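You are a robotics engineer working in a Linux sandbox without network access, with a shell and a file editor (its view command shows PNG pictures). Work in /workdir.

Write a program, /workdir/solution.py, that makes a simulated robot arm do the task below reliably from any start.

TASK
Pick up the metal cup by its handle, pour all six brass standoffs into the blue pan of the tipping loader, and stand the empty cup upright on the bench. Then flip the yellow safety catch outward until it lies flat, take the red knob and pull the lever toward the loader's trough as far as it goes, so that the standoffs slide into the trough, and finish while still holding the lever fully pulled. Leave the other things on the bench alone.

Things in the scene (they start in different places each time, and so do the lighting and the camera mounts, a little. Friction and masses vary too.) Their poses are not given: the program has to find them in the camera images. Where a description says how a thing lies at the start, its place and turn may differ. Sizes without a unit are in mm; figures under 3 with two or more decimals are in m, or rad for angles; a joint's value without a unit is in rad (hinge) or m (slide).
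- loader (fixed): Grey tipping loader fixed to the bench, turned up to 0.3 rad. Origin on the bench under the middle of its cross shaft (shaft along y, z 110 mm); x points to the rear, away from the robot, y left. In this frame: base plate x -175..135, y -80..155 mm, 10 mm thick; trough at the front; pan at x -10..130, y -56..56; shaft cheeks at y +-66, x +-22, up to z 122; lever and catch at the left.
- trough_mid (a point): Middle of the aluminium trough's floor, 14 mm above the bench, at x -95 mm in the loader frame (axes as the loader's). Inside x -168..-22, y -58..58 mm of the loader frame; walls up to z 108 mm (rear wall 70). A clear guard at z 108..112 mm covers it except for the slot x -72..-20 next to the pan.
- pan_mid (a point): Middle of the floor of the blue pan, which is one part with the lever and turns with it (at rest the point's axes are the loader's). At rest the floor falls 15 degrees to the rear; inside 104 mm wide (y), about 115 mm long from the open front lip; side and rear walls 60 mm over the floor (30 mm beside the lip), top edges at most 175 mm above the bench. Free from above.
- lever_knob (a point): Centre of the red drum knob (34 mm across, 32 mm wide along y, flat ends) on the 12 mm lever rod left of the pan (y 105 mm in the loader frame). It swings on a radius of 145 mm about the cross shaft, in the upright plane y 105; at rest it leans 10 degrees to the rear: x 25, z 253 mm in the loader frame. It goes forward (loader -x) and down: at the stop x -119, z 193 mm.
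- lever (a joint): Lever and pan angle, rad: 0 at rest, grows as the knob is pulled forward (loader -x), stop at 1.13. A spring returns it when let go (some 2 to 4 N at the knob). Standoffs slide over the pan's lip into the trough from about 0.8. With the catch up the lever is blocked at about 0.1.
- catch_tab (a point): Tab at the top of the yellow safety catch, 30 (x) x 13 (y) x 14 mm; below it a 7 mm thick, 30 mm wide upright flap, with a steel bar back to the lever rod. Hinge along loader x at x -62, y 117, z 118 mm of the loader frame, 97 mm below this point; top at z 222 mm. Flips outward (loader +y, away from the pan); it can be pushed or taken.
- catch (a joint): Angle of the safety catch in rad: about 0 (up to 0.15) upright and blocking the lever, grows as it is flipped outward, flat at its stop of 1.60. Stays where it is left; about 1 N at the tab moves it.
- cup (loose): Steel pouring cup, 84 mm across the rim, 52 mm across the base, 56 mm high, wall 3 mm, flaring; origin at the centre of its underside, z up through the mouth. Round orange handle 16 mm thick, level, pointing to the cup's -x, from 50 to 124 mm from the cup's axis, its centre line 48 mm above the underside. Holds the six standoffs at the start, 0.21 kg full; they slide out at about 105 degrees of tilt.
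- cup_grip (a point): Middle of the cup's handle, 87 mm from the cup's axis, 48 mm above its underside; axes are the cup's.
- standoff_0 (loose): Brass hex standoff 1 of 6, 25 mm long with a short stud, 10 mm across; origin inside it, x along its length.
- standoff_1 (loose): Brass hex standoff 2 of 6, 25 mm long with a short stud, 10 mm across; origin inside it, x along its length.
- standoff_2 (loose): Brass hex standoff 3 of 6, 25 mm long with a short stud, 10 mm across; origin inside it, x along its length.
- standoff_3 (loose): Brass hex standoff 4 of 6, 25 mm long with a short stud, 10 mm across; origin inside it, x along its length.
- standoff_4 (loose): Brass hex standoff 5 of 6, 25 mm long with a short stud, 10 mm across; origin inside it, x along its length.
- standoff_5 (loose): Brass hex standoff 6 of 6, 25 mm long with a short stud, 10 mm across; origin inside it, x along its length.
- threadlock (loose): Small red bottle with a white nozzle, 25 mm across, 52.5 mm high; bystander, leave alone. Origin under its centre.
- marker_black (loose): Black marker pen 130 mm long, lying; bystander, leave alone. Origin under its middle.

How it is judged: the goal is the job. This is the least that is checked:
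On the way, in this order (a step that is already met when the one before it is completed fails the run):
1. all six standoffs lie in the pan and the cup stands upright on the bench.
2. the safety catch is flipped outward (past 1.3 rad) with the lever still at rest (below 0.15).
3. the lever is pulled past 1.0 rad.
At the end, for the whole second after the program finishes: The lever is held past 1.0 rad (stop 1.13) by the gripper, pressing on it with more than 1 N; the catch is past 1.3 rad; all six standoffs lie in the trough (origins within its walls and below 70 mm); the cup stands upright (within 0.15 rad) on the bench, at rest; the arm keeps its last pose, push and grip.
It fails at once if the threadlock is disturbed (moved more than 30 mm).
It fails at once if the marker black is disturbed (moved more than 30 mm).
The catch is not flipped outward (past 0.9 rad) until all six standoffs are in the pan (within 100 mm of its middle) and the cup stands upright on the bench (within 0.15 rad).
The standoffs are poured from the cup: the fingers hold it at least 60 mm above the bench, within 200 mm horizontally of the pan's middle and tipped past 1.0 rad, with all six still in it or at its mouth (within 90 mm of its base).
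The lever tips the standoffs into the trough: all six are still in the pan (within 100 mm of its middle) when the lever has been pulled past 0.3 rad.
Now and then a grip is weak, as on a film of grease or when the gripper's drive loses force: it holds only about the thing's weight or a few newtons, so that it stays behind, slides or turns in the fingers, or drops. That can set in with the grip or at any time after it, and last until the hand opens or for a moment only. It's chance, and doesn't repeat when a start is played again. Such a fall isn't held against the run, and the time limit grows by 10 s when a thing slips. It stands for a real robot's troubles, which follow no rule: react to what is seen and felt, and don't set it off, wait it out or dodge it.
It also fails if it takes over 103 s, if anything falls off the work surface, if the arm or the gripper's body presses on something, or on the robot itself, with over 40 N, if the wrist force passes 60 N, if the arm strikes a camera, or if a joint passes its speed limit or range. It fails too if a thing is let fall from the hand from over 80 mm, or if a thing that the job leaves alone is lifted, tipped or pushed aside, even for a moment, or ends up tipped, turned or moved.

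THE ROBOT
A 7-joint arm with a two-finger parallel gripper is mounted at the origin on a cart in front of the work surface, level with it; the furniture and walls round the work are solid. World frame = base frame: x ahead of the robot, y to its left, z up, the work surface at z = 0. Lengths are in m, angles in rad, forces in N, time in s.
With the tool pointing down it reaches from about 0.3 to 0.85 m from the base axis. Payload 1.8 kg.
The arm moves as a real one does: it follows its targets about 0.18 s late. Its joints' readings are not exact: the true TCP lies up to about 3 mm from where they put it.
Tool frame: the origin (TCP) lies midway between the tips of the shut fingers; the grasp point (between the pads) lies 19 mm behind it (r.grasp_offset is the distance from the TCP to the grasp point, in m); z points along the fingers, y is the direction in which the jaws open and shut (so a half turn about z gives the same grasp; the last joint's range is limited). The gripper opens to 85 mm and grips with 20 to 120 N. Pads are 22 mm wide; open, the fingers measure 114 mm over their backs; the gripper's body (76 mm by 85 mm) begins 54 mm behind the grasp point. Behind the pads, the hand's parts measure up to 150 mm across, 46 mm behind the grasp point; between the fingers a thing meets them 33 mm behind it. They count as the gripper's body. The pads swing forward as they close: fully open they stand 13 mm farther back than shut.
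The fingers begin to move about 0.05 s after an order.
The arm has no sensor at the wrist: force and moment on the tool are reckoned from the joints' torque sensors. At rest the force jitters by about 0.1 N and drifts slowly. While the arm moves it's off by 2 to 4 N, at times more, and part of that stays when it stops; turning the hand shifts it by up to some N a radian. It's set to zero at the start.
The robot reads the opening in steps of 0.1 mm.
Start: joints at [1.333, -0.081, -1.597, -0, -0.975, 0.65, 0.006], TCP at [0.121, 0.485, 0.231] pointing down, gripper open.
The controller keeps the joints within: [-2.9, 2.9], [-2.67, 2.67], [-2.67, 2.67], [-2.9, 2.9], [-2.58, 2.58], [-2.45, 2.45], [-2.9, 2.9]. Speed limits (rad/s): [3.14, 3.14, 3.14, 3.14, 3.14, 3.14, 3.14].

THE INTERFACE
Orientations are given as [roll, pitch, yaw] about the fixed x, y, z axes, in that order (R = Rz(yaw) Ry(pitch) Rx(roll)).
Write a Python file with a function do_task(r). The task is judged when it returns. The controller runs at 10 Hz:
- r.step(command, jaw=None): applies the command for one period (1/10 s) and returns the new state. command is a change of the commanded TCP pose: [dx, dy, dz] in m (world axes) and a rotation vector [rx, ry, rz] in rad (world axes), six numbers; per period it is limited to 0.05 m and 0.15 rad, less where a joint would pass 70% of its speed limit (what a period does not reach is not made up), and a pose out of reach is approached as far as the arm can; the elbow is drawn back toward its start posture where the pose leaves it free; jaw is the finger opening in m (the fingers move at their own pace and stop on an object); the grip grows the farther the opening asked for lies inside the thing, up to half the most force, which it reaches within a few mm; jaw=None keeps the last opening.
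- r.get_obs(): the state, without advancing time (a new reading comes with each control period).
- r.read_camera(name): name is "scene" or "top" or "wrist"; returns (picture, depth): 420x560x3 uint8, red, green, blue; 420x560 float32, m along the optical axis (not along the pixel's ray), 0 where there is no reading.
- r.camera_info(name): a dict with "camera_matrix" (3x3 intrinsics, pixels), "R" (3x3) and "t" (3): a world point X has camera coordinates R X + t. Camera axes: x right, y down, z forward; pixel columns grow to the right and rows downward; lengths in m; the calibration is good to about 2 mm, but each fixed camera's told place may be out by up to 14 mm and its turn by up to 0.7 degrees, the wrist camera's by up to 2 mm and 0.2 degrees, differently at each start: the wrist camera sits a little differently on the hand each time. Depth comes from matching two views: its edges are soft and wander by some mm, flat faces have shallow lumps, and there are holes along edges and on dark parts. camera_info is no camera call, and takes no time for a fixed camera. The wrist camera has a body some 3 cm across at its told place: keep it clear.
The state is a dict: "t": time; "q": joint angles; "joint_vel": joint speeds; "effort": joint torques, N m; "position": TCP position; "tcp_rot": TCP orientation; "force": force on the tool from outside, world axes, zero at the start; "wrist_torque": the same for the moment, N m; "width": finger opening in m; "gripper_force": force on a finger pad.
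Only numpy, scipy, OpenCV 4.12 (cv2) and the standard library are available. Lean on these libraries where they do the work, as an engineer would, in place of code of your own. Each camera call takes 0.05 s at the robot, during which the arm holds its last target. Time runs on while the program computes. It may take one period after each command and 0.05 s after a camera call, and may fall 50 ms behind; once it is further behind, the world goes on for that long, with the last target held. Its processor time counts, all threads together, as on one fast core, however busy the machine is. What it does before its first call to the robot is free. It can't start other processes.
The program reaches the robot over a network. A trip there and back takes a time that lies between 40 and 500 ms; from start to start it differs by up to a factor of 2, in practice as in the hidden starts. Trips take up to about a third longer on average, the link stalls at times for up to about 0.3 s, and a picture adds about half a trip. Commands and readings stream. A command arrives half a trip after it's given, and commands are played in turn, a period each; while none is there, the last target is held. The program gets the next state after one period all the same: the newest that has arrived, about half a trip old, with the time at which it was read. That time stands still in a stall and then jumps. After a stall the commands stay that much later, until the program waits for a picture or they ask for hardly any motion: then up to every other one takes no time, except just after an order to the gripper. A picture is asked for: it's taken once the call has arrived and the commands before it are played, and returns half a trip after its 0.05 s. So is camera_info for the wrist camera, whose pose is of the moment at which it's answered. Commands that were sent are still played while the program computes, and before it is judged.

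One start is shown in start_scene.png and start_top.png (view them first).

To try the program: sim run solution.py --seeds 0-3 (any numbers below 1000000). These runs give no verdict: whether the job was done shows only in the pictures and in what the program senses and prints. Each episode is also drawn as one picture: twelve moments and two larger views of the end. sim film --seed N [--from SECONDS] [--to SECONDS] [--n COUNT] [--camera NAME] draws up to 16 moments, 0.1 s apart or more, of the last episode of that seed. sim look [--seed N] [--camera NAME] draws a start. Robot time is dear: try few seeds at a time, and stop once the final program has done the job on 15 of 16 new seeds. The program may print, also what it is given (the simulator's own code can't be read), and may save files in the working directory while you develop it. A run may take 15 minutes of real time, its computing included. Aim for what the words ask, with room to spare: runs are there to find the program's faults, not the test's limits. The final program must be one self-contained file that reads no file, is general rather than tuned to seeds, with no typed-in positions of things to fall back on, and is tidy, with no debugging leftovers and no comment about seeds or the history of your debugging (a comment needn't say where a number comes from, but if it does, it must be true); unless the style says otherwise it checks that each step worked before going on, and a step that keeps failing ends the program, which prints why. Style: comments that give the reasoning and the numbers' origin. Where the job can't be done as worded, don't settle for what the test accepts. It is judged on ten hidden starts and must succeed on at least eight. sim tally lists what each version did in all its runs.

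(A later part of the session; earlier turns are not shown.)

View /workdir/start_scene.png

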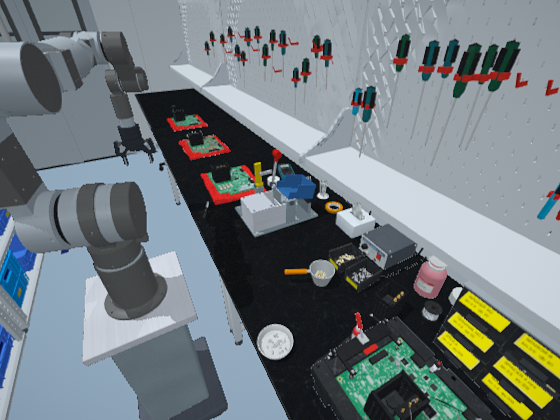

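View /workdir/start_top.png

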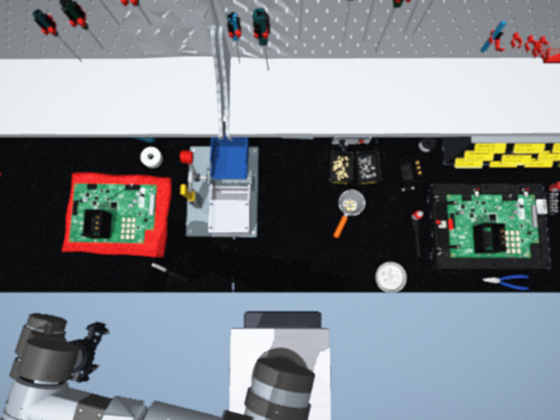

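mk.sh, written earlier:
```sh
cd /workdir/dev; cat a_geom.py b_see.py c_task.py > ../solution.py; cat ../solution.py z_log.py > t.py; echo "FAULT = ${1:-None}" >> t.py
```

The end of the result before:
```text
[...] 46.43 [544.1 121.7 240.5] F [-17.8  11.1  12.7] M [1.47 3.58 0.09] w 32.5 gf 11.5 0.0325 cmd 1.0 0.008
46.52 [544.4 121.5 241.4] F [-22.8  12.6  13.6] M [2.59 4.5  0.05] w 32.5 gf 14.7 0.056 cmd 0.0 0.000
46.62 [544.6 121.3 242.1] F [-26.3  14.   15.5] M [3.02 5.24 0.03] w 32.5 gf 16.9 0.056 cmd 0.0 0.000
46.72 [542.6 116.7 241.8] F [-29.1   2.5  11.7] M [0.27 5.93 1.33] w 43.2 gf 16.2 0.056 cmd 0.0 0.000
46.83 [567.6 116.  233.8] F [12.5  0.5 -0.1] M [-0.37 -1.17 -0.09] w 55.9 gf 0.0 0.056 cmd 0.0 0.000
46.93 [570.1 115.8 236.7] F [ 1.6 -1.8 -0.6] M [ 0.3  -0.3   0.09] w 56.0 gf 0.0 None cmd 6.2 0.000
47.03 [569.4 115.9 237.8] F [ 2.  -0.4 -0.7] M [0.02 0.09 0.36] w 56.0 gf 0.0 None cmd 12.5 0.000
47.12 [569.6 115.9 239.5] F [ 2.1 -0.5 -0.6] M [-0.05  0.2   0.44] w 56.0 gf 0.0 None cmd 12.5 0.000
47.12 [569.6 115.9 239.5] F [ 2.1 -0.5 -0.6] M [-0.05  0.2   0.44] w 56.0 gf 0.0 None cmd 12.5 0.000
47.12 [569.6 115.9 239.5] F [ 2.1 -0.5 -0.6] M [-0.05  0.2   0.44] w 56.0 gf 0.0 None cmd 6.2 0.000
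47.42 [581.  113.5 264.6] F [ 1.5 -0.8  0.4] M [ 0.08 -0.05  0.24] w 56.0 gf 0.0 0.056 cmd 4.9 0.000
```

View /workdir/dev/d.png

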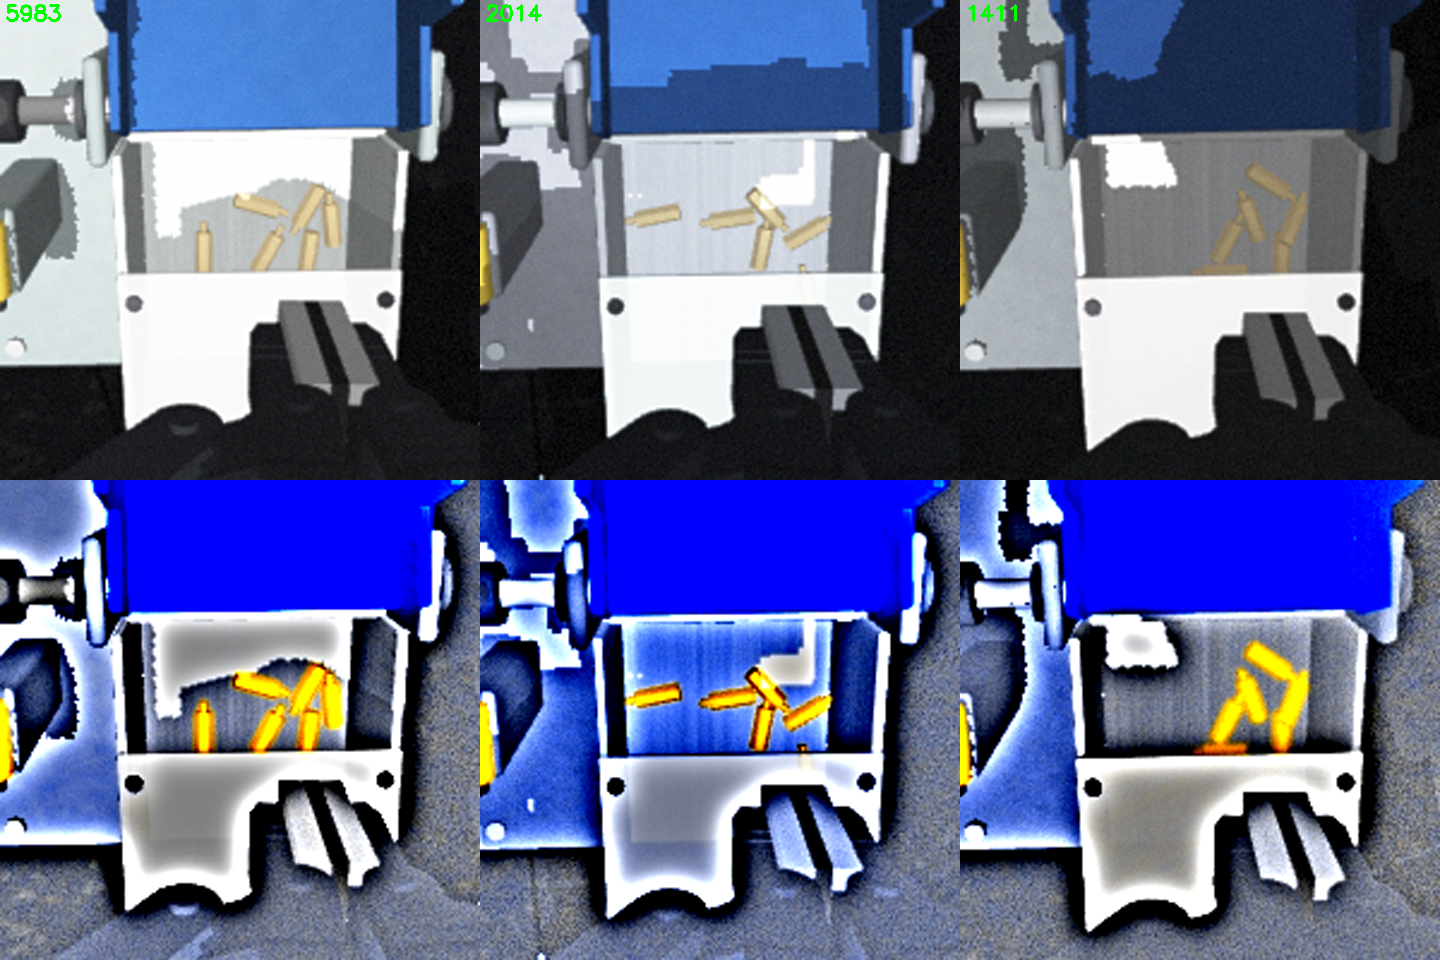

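```bash
cd /workdir && cat dev/mk.sh && wc -l solution.py && cat dev/a_geom.py dev/b_see.py
```

```bash
cd /workdir && sed -n 1,420p dev/c_task.py
```

```bash
cd /workdir && sed -n '421,$p' dev/c_task.py
```

```text
cd /workdir/dev; cat a_geom.py b_see.py c_task.py > ../solution.py; cat ../solution.py z_log.py > t.py; echo "FAULT = ${1:-None}" >> t.py
1438 solution.py
"""Pour six standoffs into the tipping loader, flip its safety catch and pull its lever.

The top camera only says roughly where to look. Everything the hand goes to is measured with
the wrist camera, by fitting models built from the task's dimensions to its depth points.
Lengths are in m, angles in rad; a pose is a 4x4 matrix.
"""
from itertools import product

import cv2
import numpy as np
from scipy.optimize import least_squares
from scipy.spatial import cKDTree
from scipy.spatial.transform import Rotation

inv = np.linalg.inv
rad = np.radians


class Failure(Exception):
    """A step that cannot be completed; the message says why."""


class Mishap(Failure):
    """A slip or a bump, which is worth another try."""


# ------------------------------------------------------------------------------------ poses

def shift(x=0.0, y=0.0, z=0.0):
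    T = np.eye(4)
    T[:3, 3] = x, y, z
    return T


def turn(axis, angle):
    i, j = {'x': (1, 2), 'y': (2, 0), 'z': (0, 1)}[axis]
    T = np.eye(4)
    T[i, i] = T[j, j] = np.cos(angle)
    T[j, i] = np.sin(angle)
    T[i, j] = -T[j, i]
    return T


def pose(position, rotation):
    T = shift(*position)
    T[:3, :3] = rotation
    return T


def apply(T, points):
    return np.asarray(points) @ T[:3, :3].T + T[:3, 3]


def change(A, B):
    """The step from pose A to pose B as r.step takes it: shift and rotation vector."""
    return np.r_[B[:3, 3] - A[:3, 3], Rotation.from_matrix(B[:3, :3] @ A[:3, :3].T).as_rotvec()]


def moved(A, step):
    return pose(A[:3, 3] + step[:3], Rotation.from_rotvec(step[3:]).as_matrix() @ A[:3, :3])


def gap(A, B):
    """Distance and angle between two poses."""
    step = change(A, B)
    return np.linalg.norm(step[:3]), np.linalg.norm(step[3:])


def heading(T):
    return np.arctan2(T[1, 0], T[0, 0])


def tilt(T):
    return np.arccos(np.clip(T[2, 2], -1, 1))


def pointing(pitch):
    """Tool down with its jaws along y and its camera toward +x, then pitched toward +x."""
    return turn('y', -pitch) @ turn('x', np.pi)


# ------------------------------------------------------------------------------ the arm's model

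# Joint axes and link offsets, fitted to the joint angles and TCP poses the robot reports.
JOINTS = [('z', 1, shift()), ('y', 1, shift(z=.3192)), ('y', -1, shift(z=.3226)),
          ('z', 1, shift(y=.0153, z=.2237)), ('y', -1, shift(z=.2237)),
          ('y', 1, shift(z=.1313)), ('z', 1, shift(y=-.0183, z=.1648))]
FLANGE_TO_TCP = shift(z=.1648) @ turn('z', np.pi)
START_POSTURE = np.array([1.333, -.081, -1.597, 0, -.975, .65, .006])
JOINT_RANGE = np.array([2.9, 2.67, 2.67, 2.9, 2.58, 2.45, 2.9])
# Share of the way back to the start posture that the controller takes per period (fitted).
POSTURE_PULL = np.array([0, .05, .05, .05, .05, .05, 0])


def balls(start, end, radius, count):
    return np.c_[np.linspace(start, end, count), np.full(count, radius)]


# Rows of x, y, z, radius round the links (by link number), sized from depth pictures of the arm.
TRUNK_BALLS = {0: np.r_[balls((0, 0, .05), (0, 0, .25), .07, 5),
                        balls((0, -.04, .32), (0, .13, .32), .085, 4)],
               1: balls((0, .14, .08), (0, .14, .22), .055, 3)}
WRIST_BALLS = {3: balls((0, 0, .05), (0, 0, .2), .055, 4),
               4: balls((0, -.08, 0), (0, .04, 0), .058, 4),
               5: np.r_[balls((0, -.10, 0), (0, -.01, 0), .05, 3),
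                        balls((0, -.018, .05), (0, -.018, .16), .04, 4)]}


def hand_balls(opening):
    """Balls round the gripper's body, linkages, fingers and camera, in the tool frame."""
    parts = [balls((0, 0, -.115), (0, 0, -.16), .048, 2), [[.076, -.023, -.143, .025]]]
    for side in (-1, 1):
        pad = side * (opening / 2 + .006)
        parts += [balls((x, pad, -.006), (x, pad, -.042), .007, 4) for x in (-.005, .005)]
        parts += [balls((0, pad + side * .016, -.055), (0, side * .056, -.095), .018, 3)]
    return np.vstack(parts)


def placed(T, rows):
    return np.c_[apply(T, rows[:, :3]), rows[:, 3]]


def link_poses(q):
    links, T = [], np.eye(4)
    for (axis, sign, offset), angle in zip(JOINTS, q):
        T = T @ offset @ turn(axis, sign * angle)
        links.append(T)
    return links


def next_joints(q, target, pull=1.0):
    """The joints the controller will choose for a nearby target: least motion plus posture pull."""
    links = link_poses(q)
    tool = links[-1] @ FLANGE_TO_TCP
    axes = np.array([sign * T[:3, 'xyz'.index(axis)] for (axis, sign, _), T in zip(JOINTS, links)])
    arms = tool[:3, 3] - np.array(links)[:, :3, 3]
    J = np.vstack([np.cross(axes, arms).T, axes.T])
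    drift = pull * POSTURE_PULL * (START_POSTURE - q)
    return q + drift + J.T @ np.linalg.solve(J @ J.T + 1e-5 * np.eye(6),
                                             change(tool, target) - J @ drift)


def joints_at(q, target):
    """The joints after a straight move from joints q to a distant target."""
    start = link_poses(q)[-1] @ FLANGE_TO_TCP
    step = change(start, target)
    for share in np.minimum(np.arange(1, 13) / 10, 1):
        q = next_joints(q, moved(start, share * step), pull=2.5)
    return q


def link_balls(q, table):
    links = link_poses(q)
    return np.vstack([placed(links[i], rows) for i, rows in table.items()])


def self_clearance(q):
    """Free distance between the wrist and the arm's own base, shoulder and upper arm."""
    a, b = link_balls(q, WRIST_BALLS), link_balls(q, TRUNK_BALLS)
    return (np.linalg.norm(a[:, None, :3] - b[:, :3], axis=2) - a[:, None, 3] - b[:, 3]).min()


# -------------------------------------------------------------------------- the things' models

SHAFT = shift(z=.110)
PAN = SHAFT @ turn('y', rad(15))            # x runs down the resting pan's floor, to the rear
PAN_FLOOR = .012                            # the floor's height over the shaft (from depth)
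HINGE = shift(-.062, .117, .118)
LEVER_STOP, CATCH_STOP = 1.13, 1.60
HANDLE_HEIGHT, HANDLE_RADIUS = .048, .008
CUP_HEIGHT, RIM_RADIUS, BASE_RADIUS = .056, .042, .026


def box(frame, xs, ys, zs):
    """A box as the pose of its centre and its half sizes."""
    limits = np.sort([xs, ys, zs], axis=1)
    return frame @ shift(*limits.mean(1)), np.diff(limits)[:, 0] / 2


def pan_boxes(wall):
    """Floor and walls. The 35 mm length of the low walls beside the lip is from depth."""
    parts = [box(PAN, (-.010, .116), (-.056, .056), (PAN_FLOOR - wall, PAN_FLOOR)),
             box(PAN, (.112, .112 + wall), (-.056, .056), (PAN_FLOOR, PAN_FLOOR + .06))]
    for side in (-1, 1):
        ys = (side * .052, side * (.052 + wall))
        parts += [box(PAN, (-.010, .025), ys, (PAN_FLOOR, PAN_FLOOR + .03)),
                  box(PAN, (.025, .116), ys, (PAN_FLOOR, PAN_FLOOR + .06))]
    return parts


def loader_boxes(loader):
    """Envelopes of the resting loader's parts, in the world."""
    parts = pan_boxes(.010) + [
        box(np.eye(4), (-.175, .135), (-.080, .155), (0, .016)),      # base plate
        box(np.eye(4), (-.172, -.020), (-.062, .062), (0, .115)),     # trough and guard
        box(np.eye(4), (-.022, .022), (-.074, .074), (0, .122)),      # cheeks
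        box(np.eye(4), (-.010, .043), (.089, .121), (.09, .271)),     # lever and knob
        box(np.eye(4), (-.085, 0), (.100, .140), (0, .223))]          # catch and its bar
    return [(loader @ T, half) for T, half in parts]


def shelf_boxes(edge, top):
    """The shelf (30 mm thick) and the 30 degree slope of its brackets, which jut out 4 mm."""
    return [box(shift(edge, 0, top), (-.004, .3), (-1, 1), (-.033, .003)),
            box(shift(edge, 0, top) @ turn('y', rad(-30)), (.03, .3), (-1, 1), (-.02, .005))]


def lever_motion(angle):
    """What carries the lever's parts from rest to a lever angle, in the loader frame."""
    return SHAFT @ turn('y', -angle) @ inv(SHAFT)


def knob_pose(angle):
    """The knob in the loader frame at a lever angle; z runs outward along the rod."""
    return lever_motion(angle) @ SHAFT @ turn('y', rad(10)) @ shift(0, .105, .145)


def catch_pose(angle):
    """The catch's hinge in the loader frame at a catch angle; z runs up the flap."""
    return HINGE @ turn('x', -angle)


def box_distances(boxes, rows):
    """Signed distances from the balls (... x 4) to each of the boxes (first index)."""
    result = []
    for T, half in boxes:
        d = np.abs((rows[..., :3] - T[:3, 3]) @ T[:3, :3]) - half
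        outside = np.sqrt((np.maximum(d, 0) ** 2).sum(-1))
        result.append(outside + np.minimum(d.max(-1), 0) - rows[..., 3])
    return np.array(result)


def box_surface(T, half, pitch=.003):
    """Rows of point and outward normal on a box's faces."""
    faces = []
    for axis in range(3):
        for side in (-1, 1):
            ticks = [np.linspace(-h, h, int(2 * h / pitch) + 2) for h in half]
            ticks[axis] = [side * half[axis]]
            points = np.stack(np.meshgrid(*ticks), -1).reshape(-1, 3)
            faces.append(np.c_[points, np.tile(side * np.eye(3)[axis], (len(points), 1))])
    return surface_at(T, np.vstack(faces))


def round_surface(outline, pitch=.002):
    """Rows of point and outward normal on an outline of (radius, z) corners spun about z."""
    rings = []
    for a, b in zip(np.array(outline[:-1]), np.array(outline[1:])):
        length = np.linalg.norm(b - a)
        dr, dz = (b - a) / length
        for radius, z in np.linspace(a, b, int(length / pitch) + 2):
            t = np.linspace(0, 2 * np.pi, int(2 * np.pi * radius / pitch) + 1, endpoint=False)
            c, s, one = np.cos(t), np.sin(t), np.ones_like(t)
            rings.append(np.c_[radius * c, radius * s, z * one, dz * c, dz * s, -dr * one])
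    return np.vstack(rings)


def drum_surface(radius, z0, z1):
    return round_surface([(0, z0), (radius, z0), (radius, z1), (0, z1)])


def surface_at(T, surface):
    return np.c_[apply(T, surface[:, :3]), surface[:, 3:] @ T[:3, :3].T]


PAN_SURFACE = np.vstack([box_surface(*part) for part in pan_boxes(.004)])
KNOB_SURFACE = surface_at(turn('x', np.pi / 2), drum_surface(.017, -.016, .016))
CATCH_SURFACE = np.vstack([
    box_surface(*box(np.eye(4), (-.015, .015), (-.0035, .0035), (0, .090)), .002),
    box_surface(*box(np.eye(4), (-.015, .015), (-.0065, .0065), (.090, .104)), .002)])
BOWL_SURFACE = round_surface([(0, 0), (BASE_RADIUS, 0), (RIM_RADIUS, CUP_HEIGHT),
                              (RIM_RADIUS - .003, CUP_HEIGHT), (BASE_RADIUS - .002, .003), (0, .003)])
HANDLE_SURFACE = surface_at(shift(z=HANDLE_HEIGHT) @ turn('y', -np.pi / 2),
                            drum_surface(HANDLE_RADIUS, .050, .124))
CUP_SAMPLE = np.r_[BOWL_SURFACE[::23], HANDLE_SURFACE[::11]]
BOWL_SHELL = round_surface([(.01, 0), (BASE_RADIUS, 0), (RIM_RADIUS, CUP_HEIGHT)], .012)[:, :3]
CUP_BALLS = np.r_[np.pad(BOWL_SHELL, ((0, 0), (0, 1))),
                  balls((-.05, 0, HANDLE_HEIGHT), (-.118, 0, HANDLE_HEIGHT), HANDLE_RADIUS, 7)]


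def lowest_point(cup):
    rows = placed(cup, CUP_BALLS)
    rows[:, 2] -= rows[:, 3]
    return rows[np.argmin(rows[:, 2]), :3]


def standing(cup):
    return tilt(cup) < .10 and abs(cup[2, 3]) < .007


# ------------------------------------------------------------------------------------ planning

# Where the handle is held: near the bowl for a short lever arm, yet the fingers clear the rim.
GRIP = shift(-.066, 0, HANDLE_HEIGHT)
GRIP_DEPTH = .025       # of the handle's centre line behind the finger tips; the pads are 37 long
CUP_OPENING = .046      # 15 mm of play either side of the handle
POUR_TILTS = rad([0, 30, 55, 72, 88, 105, 122])     # ends well past the 105 degrees needed
LIP_SIDE = rad(-82)     # the rim's pouring point seen from the cup's axis: on the cup's right


def hand_on_handle(pitch, lean, depth=GRIP_DEPTH):
    """The tool relative to the gripped point: pitched along the handle, leant round it leftward."""
    return turn('x', -rad(lean)) @ pointing(rad(pitch)) @ shift(z=depth)


# The cup is poured to its right, so a lean to the left keeps the wrist above it at full tilt;
# the pitch keeps the wrist on the robot's side, away from the shelf.
POURING_GRASP = GRIP @ hand_on_handle(22, 38)


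class Surroundings:
    """The loader and the shelf as boxes, and everything else on the bench as points."""

    def __init__(self, loader, edge, top):
        self.loader, self.edge = loader, edge
        self.shelf = shelf_boxes(edge, top)
        self.boxes = loader_boxes(loader) + self.shelf
        self.clutter = self.first_clutter = self.first_pale = None

    def note_clutter(self, points):
        """Later views add to the first ones, which show what they might leave out."""
        if self.first_clutter is None:
            self.first_clutter = np.r_[points, [(0, 0, -1)]]    # under the bench: never empty
        self.clutter = cKDTree(np.r_[self.first_clutter, points])

    def room(self, rows):
        """The least free distance round the given balls."""
        nearest = self.clutter.query(rows[:, :3], distance_upper_bound=.2)[0] - rows[:, 3]
        return min(box_distances(self.boxes, rows).min(), nearest.min())


def arm_room(q):
    """How far the arm is from itself and from its joints' ends (0.1 rad counting as 2 cm)."""
    return min(self_clearance(q), .2 * (JOINT_RANGE - np.abs(q)).min())


def bearing(cup):
    """How far the cup is turned from having its handle point at the robot's base."""
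    return (heading(cup) - np.arctan2(cup[1, 3], cup[0, 3]) + np.pi) % (2 * np.pi) - np.pi


def choose_hand(q, cup, world, demerit, pitches, leans, reverse=False):
    """The tool's pose on the handle that has room and the least demerit(grasp), or None.

    reverse turns the hand half round, so that its camera is on the side away from the bowl.
    """
    grip = cup @ GRIP
    level = (shift(*grip[:3, 3]) @ turn('z', heading(grip))
             @ turn('y', -np.arcsin(grip[2, 0])))           # x along the handle, y horizontal
    offers = []
    # The shallow grip is for a fallen cup, whose handle slopes down to the bench.
    for pitch, lean, depth in product(pitches, leans, (GRIP_DEPTH, .012)):
        tool = level @ hand_on_handle(pitch, lean, depth) @ turn('z', np.pi * reverse)
        rows = placed(tool, hand_balls(CUP_OPENING))
        room = min(world.room(rows), (rows[:, 2] - rows[:, 3]).min() + .008)
        cost = demerit(inv(cup) @ tool) + 30 * (GRIP_DEPTH - depth) + 100 * max(.014 - room, 0)
        offers.append((cost, room, tool))
    best = np.inf, -1, None
    for cost, room, tool in sorted(offers, key=lambda offer: offer[0]):
        if cost > best[0]:
            break
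        joints = joints_at(q, tool)
        spare = min(arm_room(joints), world.room(link_balls(joints, WRIST_BALLS)))
        best = min(best, (cost + 50 * max(.035 - spare, 0), min(room, spare), tool),
                   key=lambda offer: offer[0])
    return best[2] if best[1] > 0 else None
< truncated lines 369-660 >
...ew.cloud(view.colour('red') & around & view.between(.238, .28), 250)
    if len(red) < 30:
        return None
    parts = [(PAN_SURFACE, blue), (surface_at(knob_pose(0), KNOB_SURFACE), red)]
    # The knob fixes the place well but not the turn, so the turn's whole range is tried.
    starts = [shift(*np.median(red, axis=0)[:2]) @ turn('z', yaw) @ shift(-.019, -.105)
              for yaw in (-.2, 0, .2)]
    loader, share = max((fit(parts, start, view.eye, [0, 1, 2, 5]) for start in starts),
                        key=lambda result: result[1])
    return loader if share > .7 else None


def find_shelf(view, loader):
    """The front edge's x and the top's z of the shelf that runs behind the loader, or None."""
    grey = view.bright & (view.hsv[..., 1] < 60)
    points = view.cloud(grey & view.between(.23, .32))
    points = points[(points[:, 0] > loader[0, 3]) & (np.abs(points[:, 1] - loader[1, 3]) < .3)]
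    points = points[np.linalg.norm(points - (loader @ knob_pose(0))[:3, 3], axis=1) > .06]
    if len(points) < 800:
        return None
    edge = np.percentile(points[:, 0], 1)
    return edge, np.percentile(points[points[:, 0] < edge + .04, 2], 75)


def find_clutter(view, cup):
    """One point to a 1 cm cell of whatever else stands on the bench round the cup."""
    beyond_hand = view.depth > .19
    points = view.cloud(view.between(.010, .16) & view.near(cup[:3, 3], .40) & beyond_hand)
    cells = np.floor(points / .01) @ (1e6, 1e3, 1)
    _, first, counts = np.unique(cells, return_index=True, return_counts=True)
    points = points[first[counts >= 8]]
    return points[apart_from(cup, points, .025)]


def apart_from(cup, points, distance):
    return cKDTree(apply(cup, CUP_BALLS[:, :3])).query(points)[0] > distance


def find_pale(view, cup):
    """Where there is something pale low on the bench, other than the cup, as x, y rows."""
    points = view.cloud((view.hsv[..., 2] > 110) & view.between(-.02, .04), 6000)
    return points[apart_from(cup, points, .035), :2]


def find_strays(view, world, cup):
    """The point clouds of brass patches that lie on the bench and were not there at first."""
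    mask = (view.hsv[..., 2] > 130) & (view.between(-.004, .035) | (view.depth == 0))
    _, labels, stats, _ = cv2.connectedComponentsWithStats(mask.astype(np.uint8))
    # Depth is poor on so small a thing, so its pixels are put on a plane at its half height.
    rays = view.rays[labels > 0]
    points = view.eye + rays * (world.loader[2, 3] + .006 - view.eye[2]) / rays[:, 2:]
    strays = []
    for label in 1 + np.flatnonzero((stats[1:, 4] > 25) & (stats[1:, 4] < 3000)):
        patch, cloud = labels == label, points[labels[labels > 0] == label]
        hue, saturation, _ = view.hsv[patch].T
        tinted = np.mean((hue > 12) & (hue < 36) & (saturation > 12)) > .3
        new = np.mean(world.first_pale.query(cloud[:, :2])[0] > .012) > .7
        if (tinted and new and (view.depth[patch] > 0).mean() > .3
                and 120 < view.area(patch, cloud.mean(0)) < 2200        # one outline is 270 mm^2
                and apart_from(cup, cloud, .012).mean() > .6):
            strays.append(cloud)
    return strays


def cup_score(view, cup, tolerance):
    """About 0.5 for the right pose, as the cup hides part of itself; below 0.1 for a wrong one."""
    return view.agreement(surface_at(cup, CUP_SAMPLE), tolerance)


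def fit_cup(view, starts, free=(0, 1, 2, 3, 4, 5)):
    """The cup's pose, refined from the likeliest of the start poses, or None."""
    orange = view.colour('washed orange')
    metal = (view.hsv[..., 2] > 45) & (view.hsv[..., 1] < 55) & view.between(.006, 1)
    results = []
    for T in sorted(starts, key=lambda T: -cup_score(view, T, .012))[:4]:
        for _ in range(2):          # the second round picks its points by the first one's pose
            bowl = view.cloud(metal & view.near(apply(T, (0, 0, .035)), .054), 500)
            handle = view.cloud(orange & view.near(apply(T, (-.087, 0, HANDLE_HEIGHT)), .045), 150)
            parts = [part for part in ((BOWL_SURFACE, bowl), (HANDLE_SURFACE, handle))
                     if len(part[1]) > 15]
            if len(bowl) > 60:
                T = fit(parts, T, view.eye, list(free))[0]
        results.append((cup_score(view, T, .004), T))
        if results[-1][0] > .5:
            break
    quality, cup = max(results, key=lambda result: result[0], default=(0, None))
    return cup if quality > .15 else None


def find_cup(view, world, where):
    """The pose of the cup, however it lies, with its handle near the point where; or None."""
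    catch = (world.loader @ catch_pose(0) @ shift(z=.05))[:3, 3]
    around = view.near(where, .25) & view.between(0, .26) & ~view.near(catch, .065)
    starts = []
    # The wider hue range can join the handle to a yellow label, so both ranges are tried.
    for cloud in [cloud for name in ('orange', 'washed orange')
                  for cloud in view.blobs(view.colour(name) & around, 80)[:2]]:
        middle = cloud.mean(0)
        axis = np.linalg.svd(cloud - middle, full_matrices=False)[2][0]
        # The points lie on the handle's near side, on average 6 mm before its centre line.
        middle += .006 * (middle - view.eye) / np.linalg.norm(middle - view.eye)
        for x in (axis, -axis):
            neck = middle + x * np.percentile((cloud - middle) @ x, 99)
            level = shift(*neck) @ turn('z', np.arctan2(x[1], x[0])) @ turn('y', -np.arcsin(x[2]))
            starts += [level @ turn('x', roll) @ shift(.05, 0, -HANDLE_HEIGHT)
                       for roll in rad(np.arange(0, 360, 20))]
    cup = fit_cup(view, starts)
    if cup is not None and standing(cup):
        return fit_cup(view, [shift(*cup[:3, 3]) @ turn('z', heading(cup))], (0, 1, 2, 5))
    return cup


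def find_held_cup(view, tool, grasp):
    """The pose of the cup in the fingers, where it may have swung, rolled or slid; or None."""
    expected = tool @ inv(grasp)
    cup = fit_cup(view, [expected])
    if cup is not None and cup_score(view, cup, .004) > .35:
        return cup
    # The fingers hide much of a hanging cup, so only poses with the handle between the pads
    # are tried: a coarse grid, then finer ones round its best.
    pads = tool @ shift(z=-GRIP_DEPTH) @ turn('x', np.pi)

    def held(swing, roll, along, across):
        return (pads @ turn('y', swing) @ shift(along, 0, across) @ turn('x', roll) @ inv(GRIP))

    def best_of(grid, tolerance):
        return max(map(np.array, grid), key=lambda x: cup_score(view, held(*x), tolerance))

    x = best_of(product(np.arange(-.6, 2.1, .2), np.arange(-2.4, 2.5, .3), (0, .02, .04), (0,)), .012)
    for scale in (1, .5, .25):
        steps = scale * np.array([.15, .2, .012, .008])
        x = best_of(x + steps * list(product((-1, 0, 1), repeat=4)), .004 + .004 * scale)
    return held(*x) if cup_score(view, held(*x), .005) > .08 else None


def cup_content(view, cup):
    """The area in mm^2 of what lies in the bowl: brass-coloured, or standing proud of its wall."""
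    x, y, z = np.moveaxis(apply(inv(cup), view.points), 2, 0)
    wall = BASE_RADIUS - .003 + (RIM_RADIUS - BASE_RADIUS) * z / CUP_HEIGHT - np.hypot(x, y)
    inside = (view.depth > 0) & (z > 0) & (z < .05) & (wall > -.002)
    mask = inside & (view.colour('brass') | (z > .009) & (z < .04) & (wall > .006))
    mask = cv2.morphologyEx(mask.astype(np.uint8), cv2.MORPH_OPEN, np.ones((3, 3)))
    return view.area(mask, cup[:3, 3])


def pan_content(view, loader, lever=0.0):
    """The bulk in cm^3 of what lies on the pan's blue floor; a standoff shows as about 2."""
    pan = loader @ lever_motion(lever) @ PAN @ shift(z=PAN_FLOOR)
    x, y, z = np.moveaxis(apply(inv(pan), view.points), 2, 0)
    inside = (view.depth > 0) & (x > -.004) & (x < .115) & (np.abs(y) < .054) & (np.abs(z - .014) < .024)
    pale = inside & (view.colour('brass') | (view.hsv[..., 1] < 40) & (view.hsv[..., 2] > 150))
    pale &= view.covered_by(apply(pan, [(a, b, c) for a in (0, .112) for b in (-.052, .052)
                                        for c in (0, .012)]))
    floor = inside & view.colour('blue') & (x < .1) & (np.abs(y) < .045) & (np.abs(z) < .006)
    if not pale.any() or not floor.any():
        return 0.0
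    return view.area(pale, view.points[pale].mean(0)) * (z[pale].mean() - np.median(z[floor]))


def catch_angle(view, loader):
    """The catch's angle from the yellow points on its outer half, or None if it is not seen."""
    hinge = loader @ HINGE
    x, y, z = apply(inv(hinge), view.cloud(view.colour('yellow') & view.near(hinge[:3, 3], .11))).T
    outer = (np.abs(x) < .02) & (np.hypot(y, z) > .06) & (z > -.02)
    if outer.sum() < 40:
        return None
    # The points lie on the upper face, 4 mm or 0.05 rad short of the flap's middle plane.
    return np.median(np.arctan2(y, z)[outer]) + .05


def lever_angle(view, loader, expected):
    """The lever's angle from the slope of the pan, or None if it is not near the expected one."""
    start = loader @ lever_motion(expected)
    blue = view.cloud(view.colour('blue') & view.near(apply(start @ PAN, (.05, 0, .04)), .11), 1000)
    if len(blue) < 100:
        return None
    pan, share = fit([(PAN_SURFACE, blue)], start, view.eye, [0, 1, 2, 4])
    return np.arcsin(np.clip(pan[2, 0], -1, 1)) if share > .6 else None


def refine_at_knob(view, loader):
    """The loader's pose shifted to fit a close view of the resting knob, or None."""
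    knob = loader @ knob_pose(0)
    red = view.cloud(view.colour('red') & view.near(knob[:3, 3], .035) & view.between(.24, .3), 400)
    if len(red) < 50:
        return None
    found, share = fit([(KNOB_SURFACE, red)], knob, view.eye, [0, 1, 2])
    return found @ inv(knob) @ loader if share > .6 else None


# -------------------------------------------------------------------------------------- motion

PERIOD = .1
JOINT_SPEED = 1.4       # the controller drops what needs more than 2.2 rad/s
FORCE_LIMIT = 25        # under half of the wrist's limit, since readings arrive late


class Arm:
    """Keeps track of the commanded pose, plays paths and takes wrist pictures."""

    def __init__(self, r):
        self.r = r
        self.state = r.get_obs()
        self.target = link_poses(START_POSTURE)[-1] @ FLANGE_TO_TCP
        self.mount = self.matrix = None

    @property
    def tool(self):
        rotation = Rotation.from_euler('xyz', self.state['tcp_rot']).as_matrix()
        return pose(self.state['position'], rotation)

    def step(self, target, jaw=None):
        self.state = self.r.step(change(self.target, target), jaw)
        self.target = target

    def wait(self, seconds, jaw=None):
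        for _ in range(round(seconds / PERIOD)):
            self.step(self.target, jaw)

    def schedule(self, waypoints, speed, spin):
        """One pose to a period along the waypoints, within the tool's and the joints' speeds."""
        knots, times, q = [self.target], [0], self.state['q']
        for goal in waypoints:
            start, (distance, angle) = knots[-1], gap(knots[-1], goal)
            count, step = int(max(distance / .04, angle / .15)) + 1, change(start, goal)
            for i in range(1, count + 1):
                knots.append(moved(start, step * i / count))
                q, before = next_joints(q, knots[-1]), q
                times.append(times[-1] + max(distance / count / speed, angle / count / spin,
                                             np.abs(q - before).max() / JOINT_SPEED, 1e-4))
        # Averaging the progress over four periods ramps the speed up and down.
        periods = int(np.ceil(times[-1] / PERIOD))
        progress = np.cumsum(np.convolve(np.full(periods, times[-1] / periods), np.full(4, .25)))
        for place in np.interp(progress, times, np.arange(len(knots))):
            i = min(int(place), len(knots) - 2)
            yield moved(knots[i], (place - i) * change(knots[i], knots[i + 1]))

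    def move(self, *waypoints, speed=.3, spin=1.0, jaw=None, until=None):
        """Follow the waypoints; False if the test until(state) stopped the move early."""
        for target in self.schedule(waypoints, speed, spin):
            self.step(target, jaw)
            if until and until(self.state):
                return False
            if np.linalg.norm(self.state['force']) > FORCE_LIMIT:
                self.give_way()
                raise Mishap('the hand ran into something')
        return True

    def give_way(self):
        """Take the target back to where the hand is, and a little away from what it presses on."""
        goal = shift(*self.state['force'] * 3e-4) @ self.tool
        for _ in range(3):          # a period takes at most 0.05 m
            step = change(self.target, goal)
            self.step(moved(self.target, step / max(1, np.linalg.norm(step[:3]) / .03)))

    def settle(self, correct=True):
        """Wait until the arm is at rest; in free space, make up what the controller dropped."""
        for _ in range(2):
            still, time = 0, self.state['t']
            for _ in range(25):
                self.step(self.target)
                distance, angle = gap(self.tool, self.target)
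                if distance < .0015 and angle < .006:
                    return
                if self.state['t'] > time:          # a repeated reading is a stall of the link
                    still = still + 1 if np.abs(self.state['joint_vel']).max() < .03 else 0
                time = self.state['t']
                if still >= 7:                      # longer than the longest round trip
                    break
            if not correct:
                return
            goal, self.target = self.target, self.tool
            self.move(goal)

    def look(self):
        """A wrist picture; the arm must be at rest."""
        picture, depth = self.r.read_camera('wrist')
        if self.mount is None:
            info = self.r.camera_info('wrist')
            self.state = self.r.get_obs()
            self.matrix = info['camera_matrix']
            self.mount = inv(self.tool) @ inv(pose(info['t'], info['R']))
        self.state = self.r.get_obs()
        return View(picture, depth, self.matrix, self.tool @ self.mount)

    def look_from_top(self):
        info = self.r.camera_info('top')
        return View(*self.r.read_camera('top'), info['camera_matrix'], inv(pose(info['t'], info['R'])))

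    def set_jaw(self, opening):
        """Open or close, and wait until the fingers have got there or grip something."""
        widths = []
        for _ in range(25):
            self.step(self.target, opening)
            widths.append(self.state['width'])
            arrived = abs(widths[-1] - opening) < .002
            gripping = (opening < widths[-1] < widths[0] - .003 and self.state['gripper_force'] > 1
                        and len(widths) > 3 and np.ptp(widths[-3:]) < .0005)
            if arrived or gripping:
                break
        return widths[-1]
```

```text


# ------------------------------------------------------------------------------------ the task

ATTEMPTS = 4
TRAVEL_HEIGHT = .34     # of the finger tips: 7 cm over the knob and the shelf
LOOSE_GRIP = .0155      # an opening that holds the handle just enough for it to turn
MOST_BEARING = 1.9      # of the cup, beyond which the last joint's range needs a reversed hand
SOME_BRASS = 60         # mm^2, a quarter of one standoff's outline


def cup_grip_lost(state):
    """A sound grip on the handle reads about 58 N and 14 mm."""
    return state['gripper_force'] < 30 or not .011 < state['width'] < .0175


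def knob_grip_lost(state):
    """A sound grip on the knob reads about 60 N and 31 mm."""
    return state['gripper_force'] < 30 or state['width'] < .028


def jam_test(start):
    """A test for a force well beyond the 7 N by which the reading wanders during a move."""
    return lambda state: np.linalg.norm(state['force'] - start['force']) > 12


class Job:
    """The task's steps, and what has been learnt about the scene along the way."""

    def __init__(self, r):
        self.arm = Arm(r)
        self.world = None
        self.handle = None      # where the cup's handle was last seen
        self.home = None        # where the cup stood at first
        self.grasp = None       # the tool's pose in the cup's frame, while the cup is held
        self.reverse = False    # whether it is held with the camera on the side away from the bowl
        self.first_views = []   # taken before anything was touched
        self.tipped = False     # whether the pouring has begun
        self.spilled = False    # whether standoffs may have fallen on the bench

    def report(self, text):
        print(f"{self.arm.state['t']:5.1f} s  {text}")

    def route(self, goal):
        """Waypoints to a goal: straight, or at travel height if the loader is in the way."""
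        start = self.arm.target
        if self.world is None:
            return [goal]
        step, hand = change(start, goal), hand_balls(.085)
        sweep = np.array([placed(moved(start, step * share), hand)
                          for share in np.linspace(0, 1, 11)])
        room = box_distances(self.world.boxes, sweep).min((0, 2))
        if room.min() > min(.04, room[0] - .005, room[-1] - .005):
            return [goal]
        return [shift(z=max(TRAVEL_HEIGHT - T[2, 3], 0)) @ T for T in (start, goal)] + [goal]

    def look_from(self, goal, jaw=None):
        self.arm.move(*self.route(goal), speed=.35, jaw=jaw)
        self.arm.settle()
        return self.arm.look()

    @staticmethod
    def loader_viewpoint(x, y):
        """Before and above the loader, where the camera sees under the shelf into the pan."""
        return shift(min(.47, x - .07), y + .03, TRAVEL_HEIGHT + .02) @ pointing(.55)

    def survey(self):
        """Find the loader and the shelf, and roughly the cup."""
        for _ in range(ATTEMPTS):
            top = self.arm.look_from_top()
            pan, self.handle = rough_pan(top), rough_handle(top)
            if pan is not None and self.handle is not None:
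                break
        else:
            raise Failure("the top camera does not show both the pan and the cup's handle")
        viewpoint = self.loader_viewpoint(pan[0] - .05, pan[1])
        self.arm.move(shift(.06, -.02, .11) @ self.arm.target, viewpoint, speed=.35)
        for attempt in range(ATTEMPTS):
            view = self.look_from(shift(-.02 * attempt, 0, .02 * attempt) @ viewpoint)
            loader = find_loader(view)
            if loader is not None:
                break
        else:
            raise Failure('the wrist camera does not find the loader')
        # The shelf is out of the wrist camera's view only when it is too far behind to matter.
        shelf = find_shelf(view, loader) or find_shelf(top, loader)
        if shelf is None:
            raise Failure('the shelf behind the loader is not seen')
        self.world = Surroundings(loader, *shelf)
        self.first_views = [top, view]
        self.report(f'loader at {loader[:2, 3].round(3)}, turned {heading(loader):.2f}')

    # ---- the cup

    def bench_view(self, where, high=False):
        """A picture with the point where in its upper half, clear of the fingers."""
        x = max(where[0] - .10, .385) if high else max(where[0] - .075, .30)
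        x = min(x, self.world.edge - .15)
        viewpoint = shift(x, where[1] - .02, .19) @ pointing(.15)
        beside = box_distances(self.world.boxes, placed(viewpoint, hand_balls(CUP_OPENING)))
        if high or beside.min() < .03:
            viewpoint[2, 3] = TRAVEL_HEIGHT
        return self.look_from(viewpoint, CUP_OPENING)

    def locate_cup(self, lost):
        """The cup's pose and the picture it was found in."""
        world = self.world
        for attempt in range(ATTEMPTS):
            view = self.bench_view(self.handle + (.04, 0, 0), high=lost or attempt % 2)
            cup = find_cup(view, world, self.handle)
            if cup is not None:
                self.handle = apply(cup, (-.087, 0, HANDLE_HEIGHT))
                views = self.first_views + [view] if self.home is None else [view]
                world.note_clutter(np.vstack([find_clutter(v, cup) for v in views[-2:]]))
                if self.home is None:
                    self.home = shift(*cup[:3, 3]) @ turn('z', heading(cup))
                    world.first_pale = cKDTree(np.vstack([find_pale(v, cup) for v in views]))
                return cup, view
            if lost or attempt:     # not here: ask the top camera, with the arm out of its way
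                self.arm.move(shift(z=TRAVEL_HEIGHT - self.arm.target[2, 3]) @ self.arm.target,
                              shift(.3, .35, TRAVEL_HEIGHT) @ turn('z', .6) @ pointing(0), speed=.35)
                found = rough_handle(self.arm.look_from_top())
                self.handle = self.handle if found is None else found
        raise Failure('the cup is not found')

    def take_cup(self, cup, tool, reverse=False):
        arm, self.reverse = self.arm, reverse
        arm.move(*self.route(shift(z=.03) @ tool @ shift(z=-.06)), jaw=CUP_OPENING)
        arm.move(tool @ shift(z=-.03), tool, speed=.12)
        arm.settle(correct=False)
        self.grasp = inv(cup) @ tool
        arm.set_jaw(0)

    def carry(self, *cups, **speeds):
        """Take the held cup through the given poses while feeling the grip."""
        arm, jammed = self.arm, jam_test(self.arm.state)
        if arm.move(*[cup @ self.grasp for cup in cups], **speeds,
                    until=lambda state: cup_grip_lost(state) or jammed(state)):
            return
        if jammed(arm.state):
            arm.give_way()
            raise Mishap('the cup bumped into something')
        raise Mishap('the grip went weak')

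    def check_cup(self):
        """Measure how the cup sits in the fingers; returns its pose and the picture."""
        arm = self.arm
        arm.settle(correct=False)
        view = arm.look()
        cup = find_held_cup(view, arm.tool, self.grasp)
        if cup is None or cup_grip_lost(arm.state):
            raise Mishap('the cup is not firmly in the fingers')
        distance, angle = gap(cup, arm.tool @ inv(self.grasp))
        self.grasp = inv(cup) @ arm.tool
        if distance > .010 or angle > .12:      # a sound grip gives by 4 mm and 0.05 rad
            raise Mishap(f'the cup turned {angle:.2f} rad in the fingers')
        return cup, view

    def let_go(self):
        arm = self.arm
        arm.settle(correct=False)
        arm.set_jaw(CUP_OPENING)
        self.handle, self.grasp = arm.target[:3, 3] - (.02, 0, 0), None
        clear = shift(z=.03) @ arm.target @ shift(z=-.06)
        # A last joint near its end is unwound, or the next move might take the wrong way round.
        unwind = -arm.state['q'][6] / 2 * (abs(arm.state['q'][6]) > 2)
        arm.move(arm.target @ shift(z=-.04), clear, clear @ turn('z', unwind), speed=.25, spin=1.4)

    def pour_and_return(self, cup, tool):
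        """Take the standing cup, empty it into the pan and stand it where it was."""
        path = plan_pour(self.world, inv(cup) @ tool)
        self.take_cup(cup, tool)
        # A first look just off the bench, where a poor grip can spill nothing.
        self.carry(shift(z=.02) @ cup, speed=.08)
        self.check_cup()
        over = shift(z=.075) @ cup                  # clears the bottle, 53 mm high
        climb = moved(over, change(over, path[0]) * (.4, .4, .9, .4, .4, .4))
        self.carry(over, climb, path[0], speed=.25)
        self.check_cup()
        self.carry(*path[1:9], speed=.12, spin=.85)
        self.tipped = True
        self.carry(*path[9:], speed=.06, spin=.35)  # slowly from 88 degrees, as they slide out
        for _ in range(ATTEMPTS):
            held, view = self.check_cup()
            if cup_content(view, held) < SOME_BRASS:
                self.report('the cup is emptied over the pan')
                break
            self.report('standoffs still in the cup: shaking it')
            self.carry(path[-3], speed=.15)
            self.carry(shift(z=.004) @ path[-1] @ turn('z', LIP_SIDE) @ turn('y', .15)
                       @ turn('z', -LIP_SIDE), speed=.15)
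        self.carry(*path[-2::-1], speed=.15, spin=.9)
        self.check_cup()                            # a cup that hangs down would hit the bench
        self.carry(climb, over, shift(z=.025) @ cup, speed=.25)
        self.check_cup()
        self.carry(cup, speed=.08)
        self.let_go()

    def held_cup(self):
        """The pose of a cup that may have moved in the fingers, or None if it has left them."""
        arm = self.arm
        arm.settle(correct=False)
        view = arm.look()
        if arm.state['width'] < .008 or arm.state['gripper_force'] < 1:
            return None
        cup = None if self.reverse else find_held_cup(view, arm.tool, self.grasp)
        if cup is not None:         # otherwise it is felt but not seen: go by its last pose
            self.grasp = inv(cup) @ arm.tool
            self.spilled |= tilt(cup) > .7
        return arm.tool @ inv(self.grasp)

    def stand_cup(self):
        """Stand the cup on the bench, however it hangs, and let go; False if it has fallen."""
        arm, world = self.arm, self.world
        cup = self.held_cup()
        if cup is not None and (lowest_point(cup)[2] > .03 or tilt(cup) > 1.2):
            spot = self.home
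            if self.reverse:        # the last joint allows only part of the way round
                spot = spot @ turn('z', np.copysign(.7, bearing(cup)) - bearing(spot))
            spot = free_spot(spot, world)
            # The hand is turned so as to leave the cup as upright as can be.
            tool = choose_hand(arm.state['q'], spot, world,
                               lambda grasp: tilt(grasp @ inv(self.grasp)),
                               (-20, 2, 22, 42), (-42, -21, 0, 21, 42), self.reverse)
            if tool is None:
                raise Failure('there is no room to stand the cup down')
            # Hover with the bowl over the spot; it can hang 0.13 m below the finger tips.
            offset = (spot - tool @ inv(self.grasp))[:2, 3]
            hover = shift(*offset, .19 - tool[2, 3]) @ tool
            waypoints = [hover]
            if box_distances(world.boxes, placed(cup, CUP_BALLS)).min() < .06:
                waypoints = plan_escape(world, arm.target, cup) + [shift(z=.10) @ hover, hover]
            elif arm.target[2, 3] < .17:
                waypoints = [shift(z=.17 - arm.target[2, 3]) @ arm.target, hover]
            arm.move(*waypoints, speed=.22, spin=.8)
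            cup = self.held_cup()
        if cup is None:
            self.report('the cup has left the fingers')
            self.spilled = True
            self.handle, self.grasp = arm.target[:3, 3] * (1, 1, 0) + (-.04, 0, .03), None
            back = min(world.edge - .14 - arm.target[0, 3], 0)
            rise = .12 if back else max(.15 - arm.target[2, 3], 0)
            arm.move(shift(back, 0, .02) @ arm.target, shift(back, 0, .02 + rise) @ arm.target,
                     jaw=CUP_OPENING)
            return False
        poses = plan_righting(arm.tool, cup, self.reverse)
        arm.move(poses[0], speed=.2)
        jammed = jam_test(arm.state)
        free = arm.move(poses[1], speed=.05, until=jammed)
        if free and tilt(cup) > .15:
            arm.wait(.3, LOOSE_GRIP)
        if not (free and arm.move(*poses[2:], speed=.05, until=jammed)):
            arm.give_way()          # it rests on the bench: let it stand or lie as it will
        self.let_go()
        return True

    def gather_strays(self, cup, where):
        """Put spilled standoffs back: into the cup, or into the pan once the pouring has begun.

        Searches the bench round the point where; False if one is left for want of room.
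        """
        world, misses = self.world, 0
        while misses < ATTEMPTS:
            strays = find_strays(self.bench_view(where, high=True), world, cup)
            if not strays:
                return True
            self.report(f'spilled brass lies in {len(strays)} place(s) on the bench')
            brass = np.vstack(strays)
            world.note_clutter(apply(cup, CUP_SAMPLE[:, :3]))
            tools = [T for T in (plan_pinch(stray, brass, world) for stray in strays) if T is not None]
            if not tools:
                world.note_clutter(brass)
                return False
            for tool in tools:
                width = self.take_stray(tool)
                if width > .004:
                    self.drop_stray(cup, width)
                else:
                    misses += 1
        raise Failure('a spilled standoff cannot be picked up')

    def take_stray(self, tool):
        """Pinch and lift; returns the opening at which the fingers stand."""
        arm = self.arm
        arm.move(*self.route(shift(z=.10) @ tool), shift(z=.015) @ tool, jaw=STRAY_OPENING, spin=1.4)
        arm.move(tool, speed=.06)
        arm.settle(correct=False)
        arm.set_jaw(0)
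        arm.move(shift(z=.10) @ tool)
        return arm.state['width']

    def drop_stray(self, cup, width):
        """Let go of the held standoff some 3 cm over the floor of the cup or the pan."""
        arm = self.arm
        if self.tipped:
            goal = self.world.loader @ shift(.045, 0, .14) @ pointing(.6)
            before = goal @ shift(z=-.12)
        else:
            goal = pose(apply(cup, (0, 0, .045)), arm.target[:3, :3])
            before = shift(z=.06) @ goal
        arm.move(*self.route(before), goal, speed=.25)
        arm.wait(.3)
        arm.set_jaw(width + .010)
        arm.move(before)

    def pouring_hand(self, cup):
        """The tool's pose on the handle for pouring, or None if the cup does not stand fit for it."""
        if not standing(cup) or abs(bearing(cup)) > MOST_BEARING:
            return None
        return choose_hand(self.arm.state['q'], cup, self.world,
                           lambda grasp: gap(grasp, POURING_GRASP)[1], (-8, 2, 12, 22), (34, 38, 44))

    def take_awkward_cup(self, cup):
        """Lift a cup that lies, or stands unfit for pouring, from as near its open side as can be."""
        self.report('the cup lies badly: standing it afresh')
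        self.spilled |= not standing(cup)
        reverse = abs(bearing(cup)) > MOST_BEARING
        square = GRIP @ hand_on_handle(12, 0) @ turn('z', np.pi * reverse)
        tool = choose_hand(self.arm.state['q'], cup, self.world, lambda grasp: gap(grasp, square)[1],
                           (-20, 2, 22, 42), range(-45, 46, 15), reverse)
        if tool is None:
            raise Failure("there is no room for the hand at the cup's handle")
        self.take_cup(cup, tool, reverse)
        self.arm.move(shift(z=.05) @ self.arm.target, speed=.1)

    def empty_cup(self):
        """Done once the cup is seen standing empty on the bench; returns its pose."""
        for attempt in range(3 * ATTEMPTS):
            try:
                lost = self.grasp is not None and not self.stand_cup()
                cup, view = self.locate_cup(lost)
                empty = attempt and cup_content(view, cup) < SOME_BRASS
                if standing(cup) and empty and (self.tipped or not self.spilled):
                    self.report('the empty cup stands on the bench')
                    return cup
                tool = self.pouring_hand(cup)
                if tool is not None and self.spilled and not self.tipped:
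                    self.spilled = not self.gather_strays(cup, cup[:3, 3])
                    if not self.spilled:
                        continue
                    tool = None         # the cup itself is in the way of a standoff
                if tool is None:
                    self.take_awkward_cup(cup)
                else:
                    self.pour_and_return(cup, tool)
            except Mishap as mishap:
                self.report(str(mishap))
                if self.grasp is None:
                    self.arm.move(self.arm.target @ shift(z=-.05), jaw=CUP_OPENING)
        raise Failure('the cup could not be emptied and stood on the bench')

    def check_pan(self, cup):
        """Make sure that the standoffs are in the pan, fetching any that lie on the bench."""
        loader = self.world.loader
        viewpoint = self.loader_viewpoint(*loader[:2, 3])
        for attempt in range(2):
            if self.spilled or attempt:
                self.gather_strays(cup, (cup[:3, 3] + loader[:3, 3]) / 2 - (.03, 0, 0))
            bulk = pan_content(self.look_from(viewpoint, jaw=0), loader)
            self.report(f'the pan holds {bulk:.1f} cm^3 of brass')
            # As measured, six show as 9 cm^3 lying flat and 13 in a heap; four as under 6.
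            if bulk > (7 if attempt else 8.5):
                return
        raise Failure('some standoffs are not in the pan and cannot be found')

    # ---- the catch and the lever

    def knob_view(self):
        """A close picture of knob, catch and pan from before the knob."""
        viewpoint = self.world.loader @ shift(-.06, .13, .28) @ pointing(.35)
        return self.look_from(viewpoint, KNOB_OPENING)

    def flip_catch(self):
        """Push the tab over with the shut fingers; returns the picture that shows it flat."""
        arm, loader = self.arm, self.world.loader

        def pushing(angle, standoff=0.0):
            # The tips' leading edge, 7.5 mm from their middle, rides on the tab's inner face,
            # outside the step down to the flap (radius 90 mm), where it would hook in.
            edge = apply(catch_pose(angle), (0, -.0065 - standoff, .095 + .010 * angle / CATCH_STOP))
            return loader @ shift(*(edge - (0, .0075, 0))) @ pointing(.15)

        angle = 0
        for attempt in range(ATTEMPTS):
            start = pushing(angle, .012)
            arc = np.linspace(angle, CATCH_STOP + .03 * attempt, 9)
            try:
                arm.move(shift(z=.28 - start[2, 3]) @ start, jaw=0)
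                arm.move(start, speed=.12)
                arm.move(*map(pushing, arc), speed=.08)
                arm.settle(correct=False)
            except Mishap as mishap:
                self.report(str(mishap))
            arm.move(shift(z=.06) @ arm.target)
            view = self.knob_view()
            seen = catch_angle(view, loader)
            if seen is not None and seen > CATCH_STOP - .1:
                self.report(f'the catch lies flat ({seen:.2f} rad)')
                return view
            angle = max((seen or 0) - .15, 0)
        raise Failure('the catch does not stay flat')

    def pull_lever(self, view):
        """Pull the lever to its stop and keep hold of it, taking the knob anew if it slips."""
        for _ in range(ATTEMPTS):
            loader = refine_at_knob(view, self.world.loader)
            try:
                if loader is not None and self.pull_once(loader):
                    return
                self.report('the lever is not held at its stop: taking the knob again')
            except Mishap as mishap:
                self.report(str(mishap))
            self.arm.set_jaw(KNOB_OPENING)
            self.arm.move(self.arm.target @ shift(z=-.05))
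            view = self.knob_view()
        raise Failure('the lever could not be pulled and held')

    def pull_once(self, loader):
        """True if the lever ends up held at its stop with the pan empty."""
        arm = self.arm
```

```text
        holding = plan_pull(arm.state['q'], self.world, loader)
        arm.move(holding(0) @ shift(z=-.045), jaw=KNOB_OPENING)
        arm.move(holding(0), speed=.1)
        arm.settle(correct=False)
        unloaded = arm.state['force']
        arm.set_jaw(0)
        aim, relief = 0.0, np.zeros(3)

        def load():
            """The force on the hand: its part against the pull, and the rest as a vector."""
            back = (loader @ knob_pose(min(aim, LEVER_STOP)))[:3, 0]
            force = arm.state['force'] - unloaded
            return force @ back, force - (force @ back) * back

        def swing(goal, rate, lost=knob_grip_lost):
            """Turn the lever at a mean rate in rad/s; False if the grip fails."""
            nonlocal aim, relief
            start, periods = aim, int(abs(goal - aim) / rate / PERIOD) + 3
            for share in (1 - np.cos(np.linspace(0, np.pi, periods + 1)[1:])) / 2:
                aim = start + share * (goal - start)
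                # The arm is stiff along the rod (some 10 N/mm), so it yields to forces across
                # the knob's path, slowly enough to be stable with readings 0.7 s late.
                relief = relief + 1.2e-5 * load()[1]
                arm.step(shift(*relief) @ holding(aim))
                if lost(arm.state):
                    return False
            return True

        # Along the knob's path the arm gives about 1 mm/N, so the aim lies past the stop.
        held = swing(LEVER_STOP + .07, .33)
        for _ in range(2 * ATTEMPTS):
            if not held:
                break
            arm.wait(.4)
            view = arm.look()
            angle = lever_angle(view, loader, LEVER_STOP)
            if knob_grip_lost(arm.state) or angle is None or aim > LEVER_STOP + .2:
                break
            self.report(f'lever at {angle:.2f} rad, pulled with {load()[0]:.0f} N')
            if angle < LEVER_STOP - .025 or load()[0] < 6:      # the spring alone is 2 to 4 N
                held = swing(aim + .035, .2)
            elif pan_content(view, loader, angle) > .5:
                self.report('standoffs still in the pan: jogging the lever')
                held = swing(aim - .25, .8) and swing(aim + .25, .8)
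            else:
                return True
        # Ease the lever back while the fingers still have it, so that it does not slam.
        swing(0, .6, lost=lambda state: state['width'] < .028)
        return False


def do_task(r):
    job = Job(r)
    try:
        job.survey()
        job.check_pan(job.empty_cup())
        job.pull_lever(job.flip_catch())
        job.report('done')
    except Failure as failure:
        job.report(f'stopped: {failure}')
```

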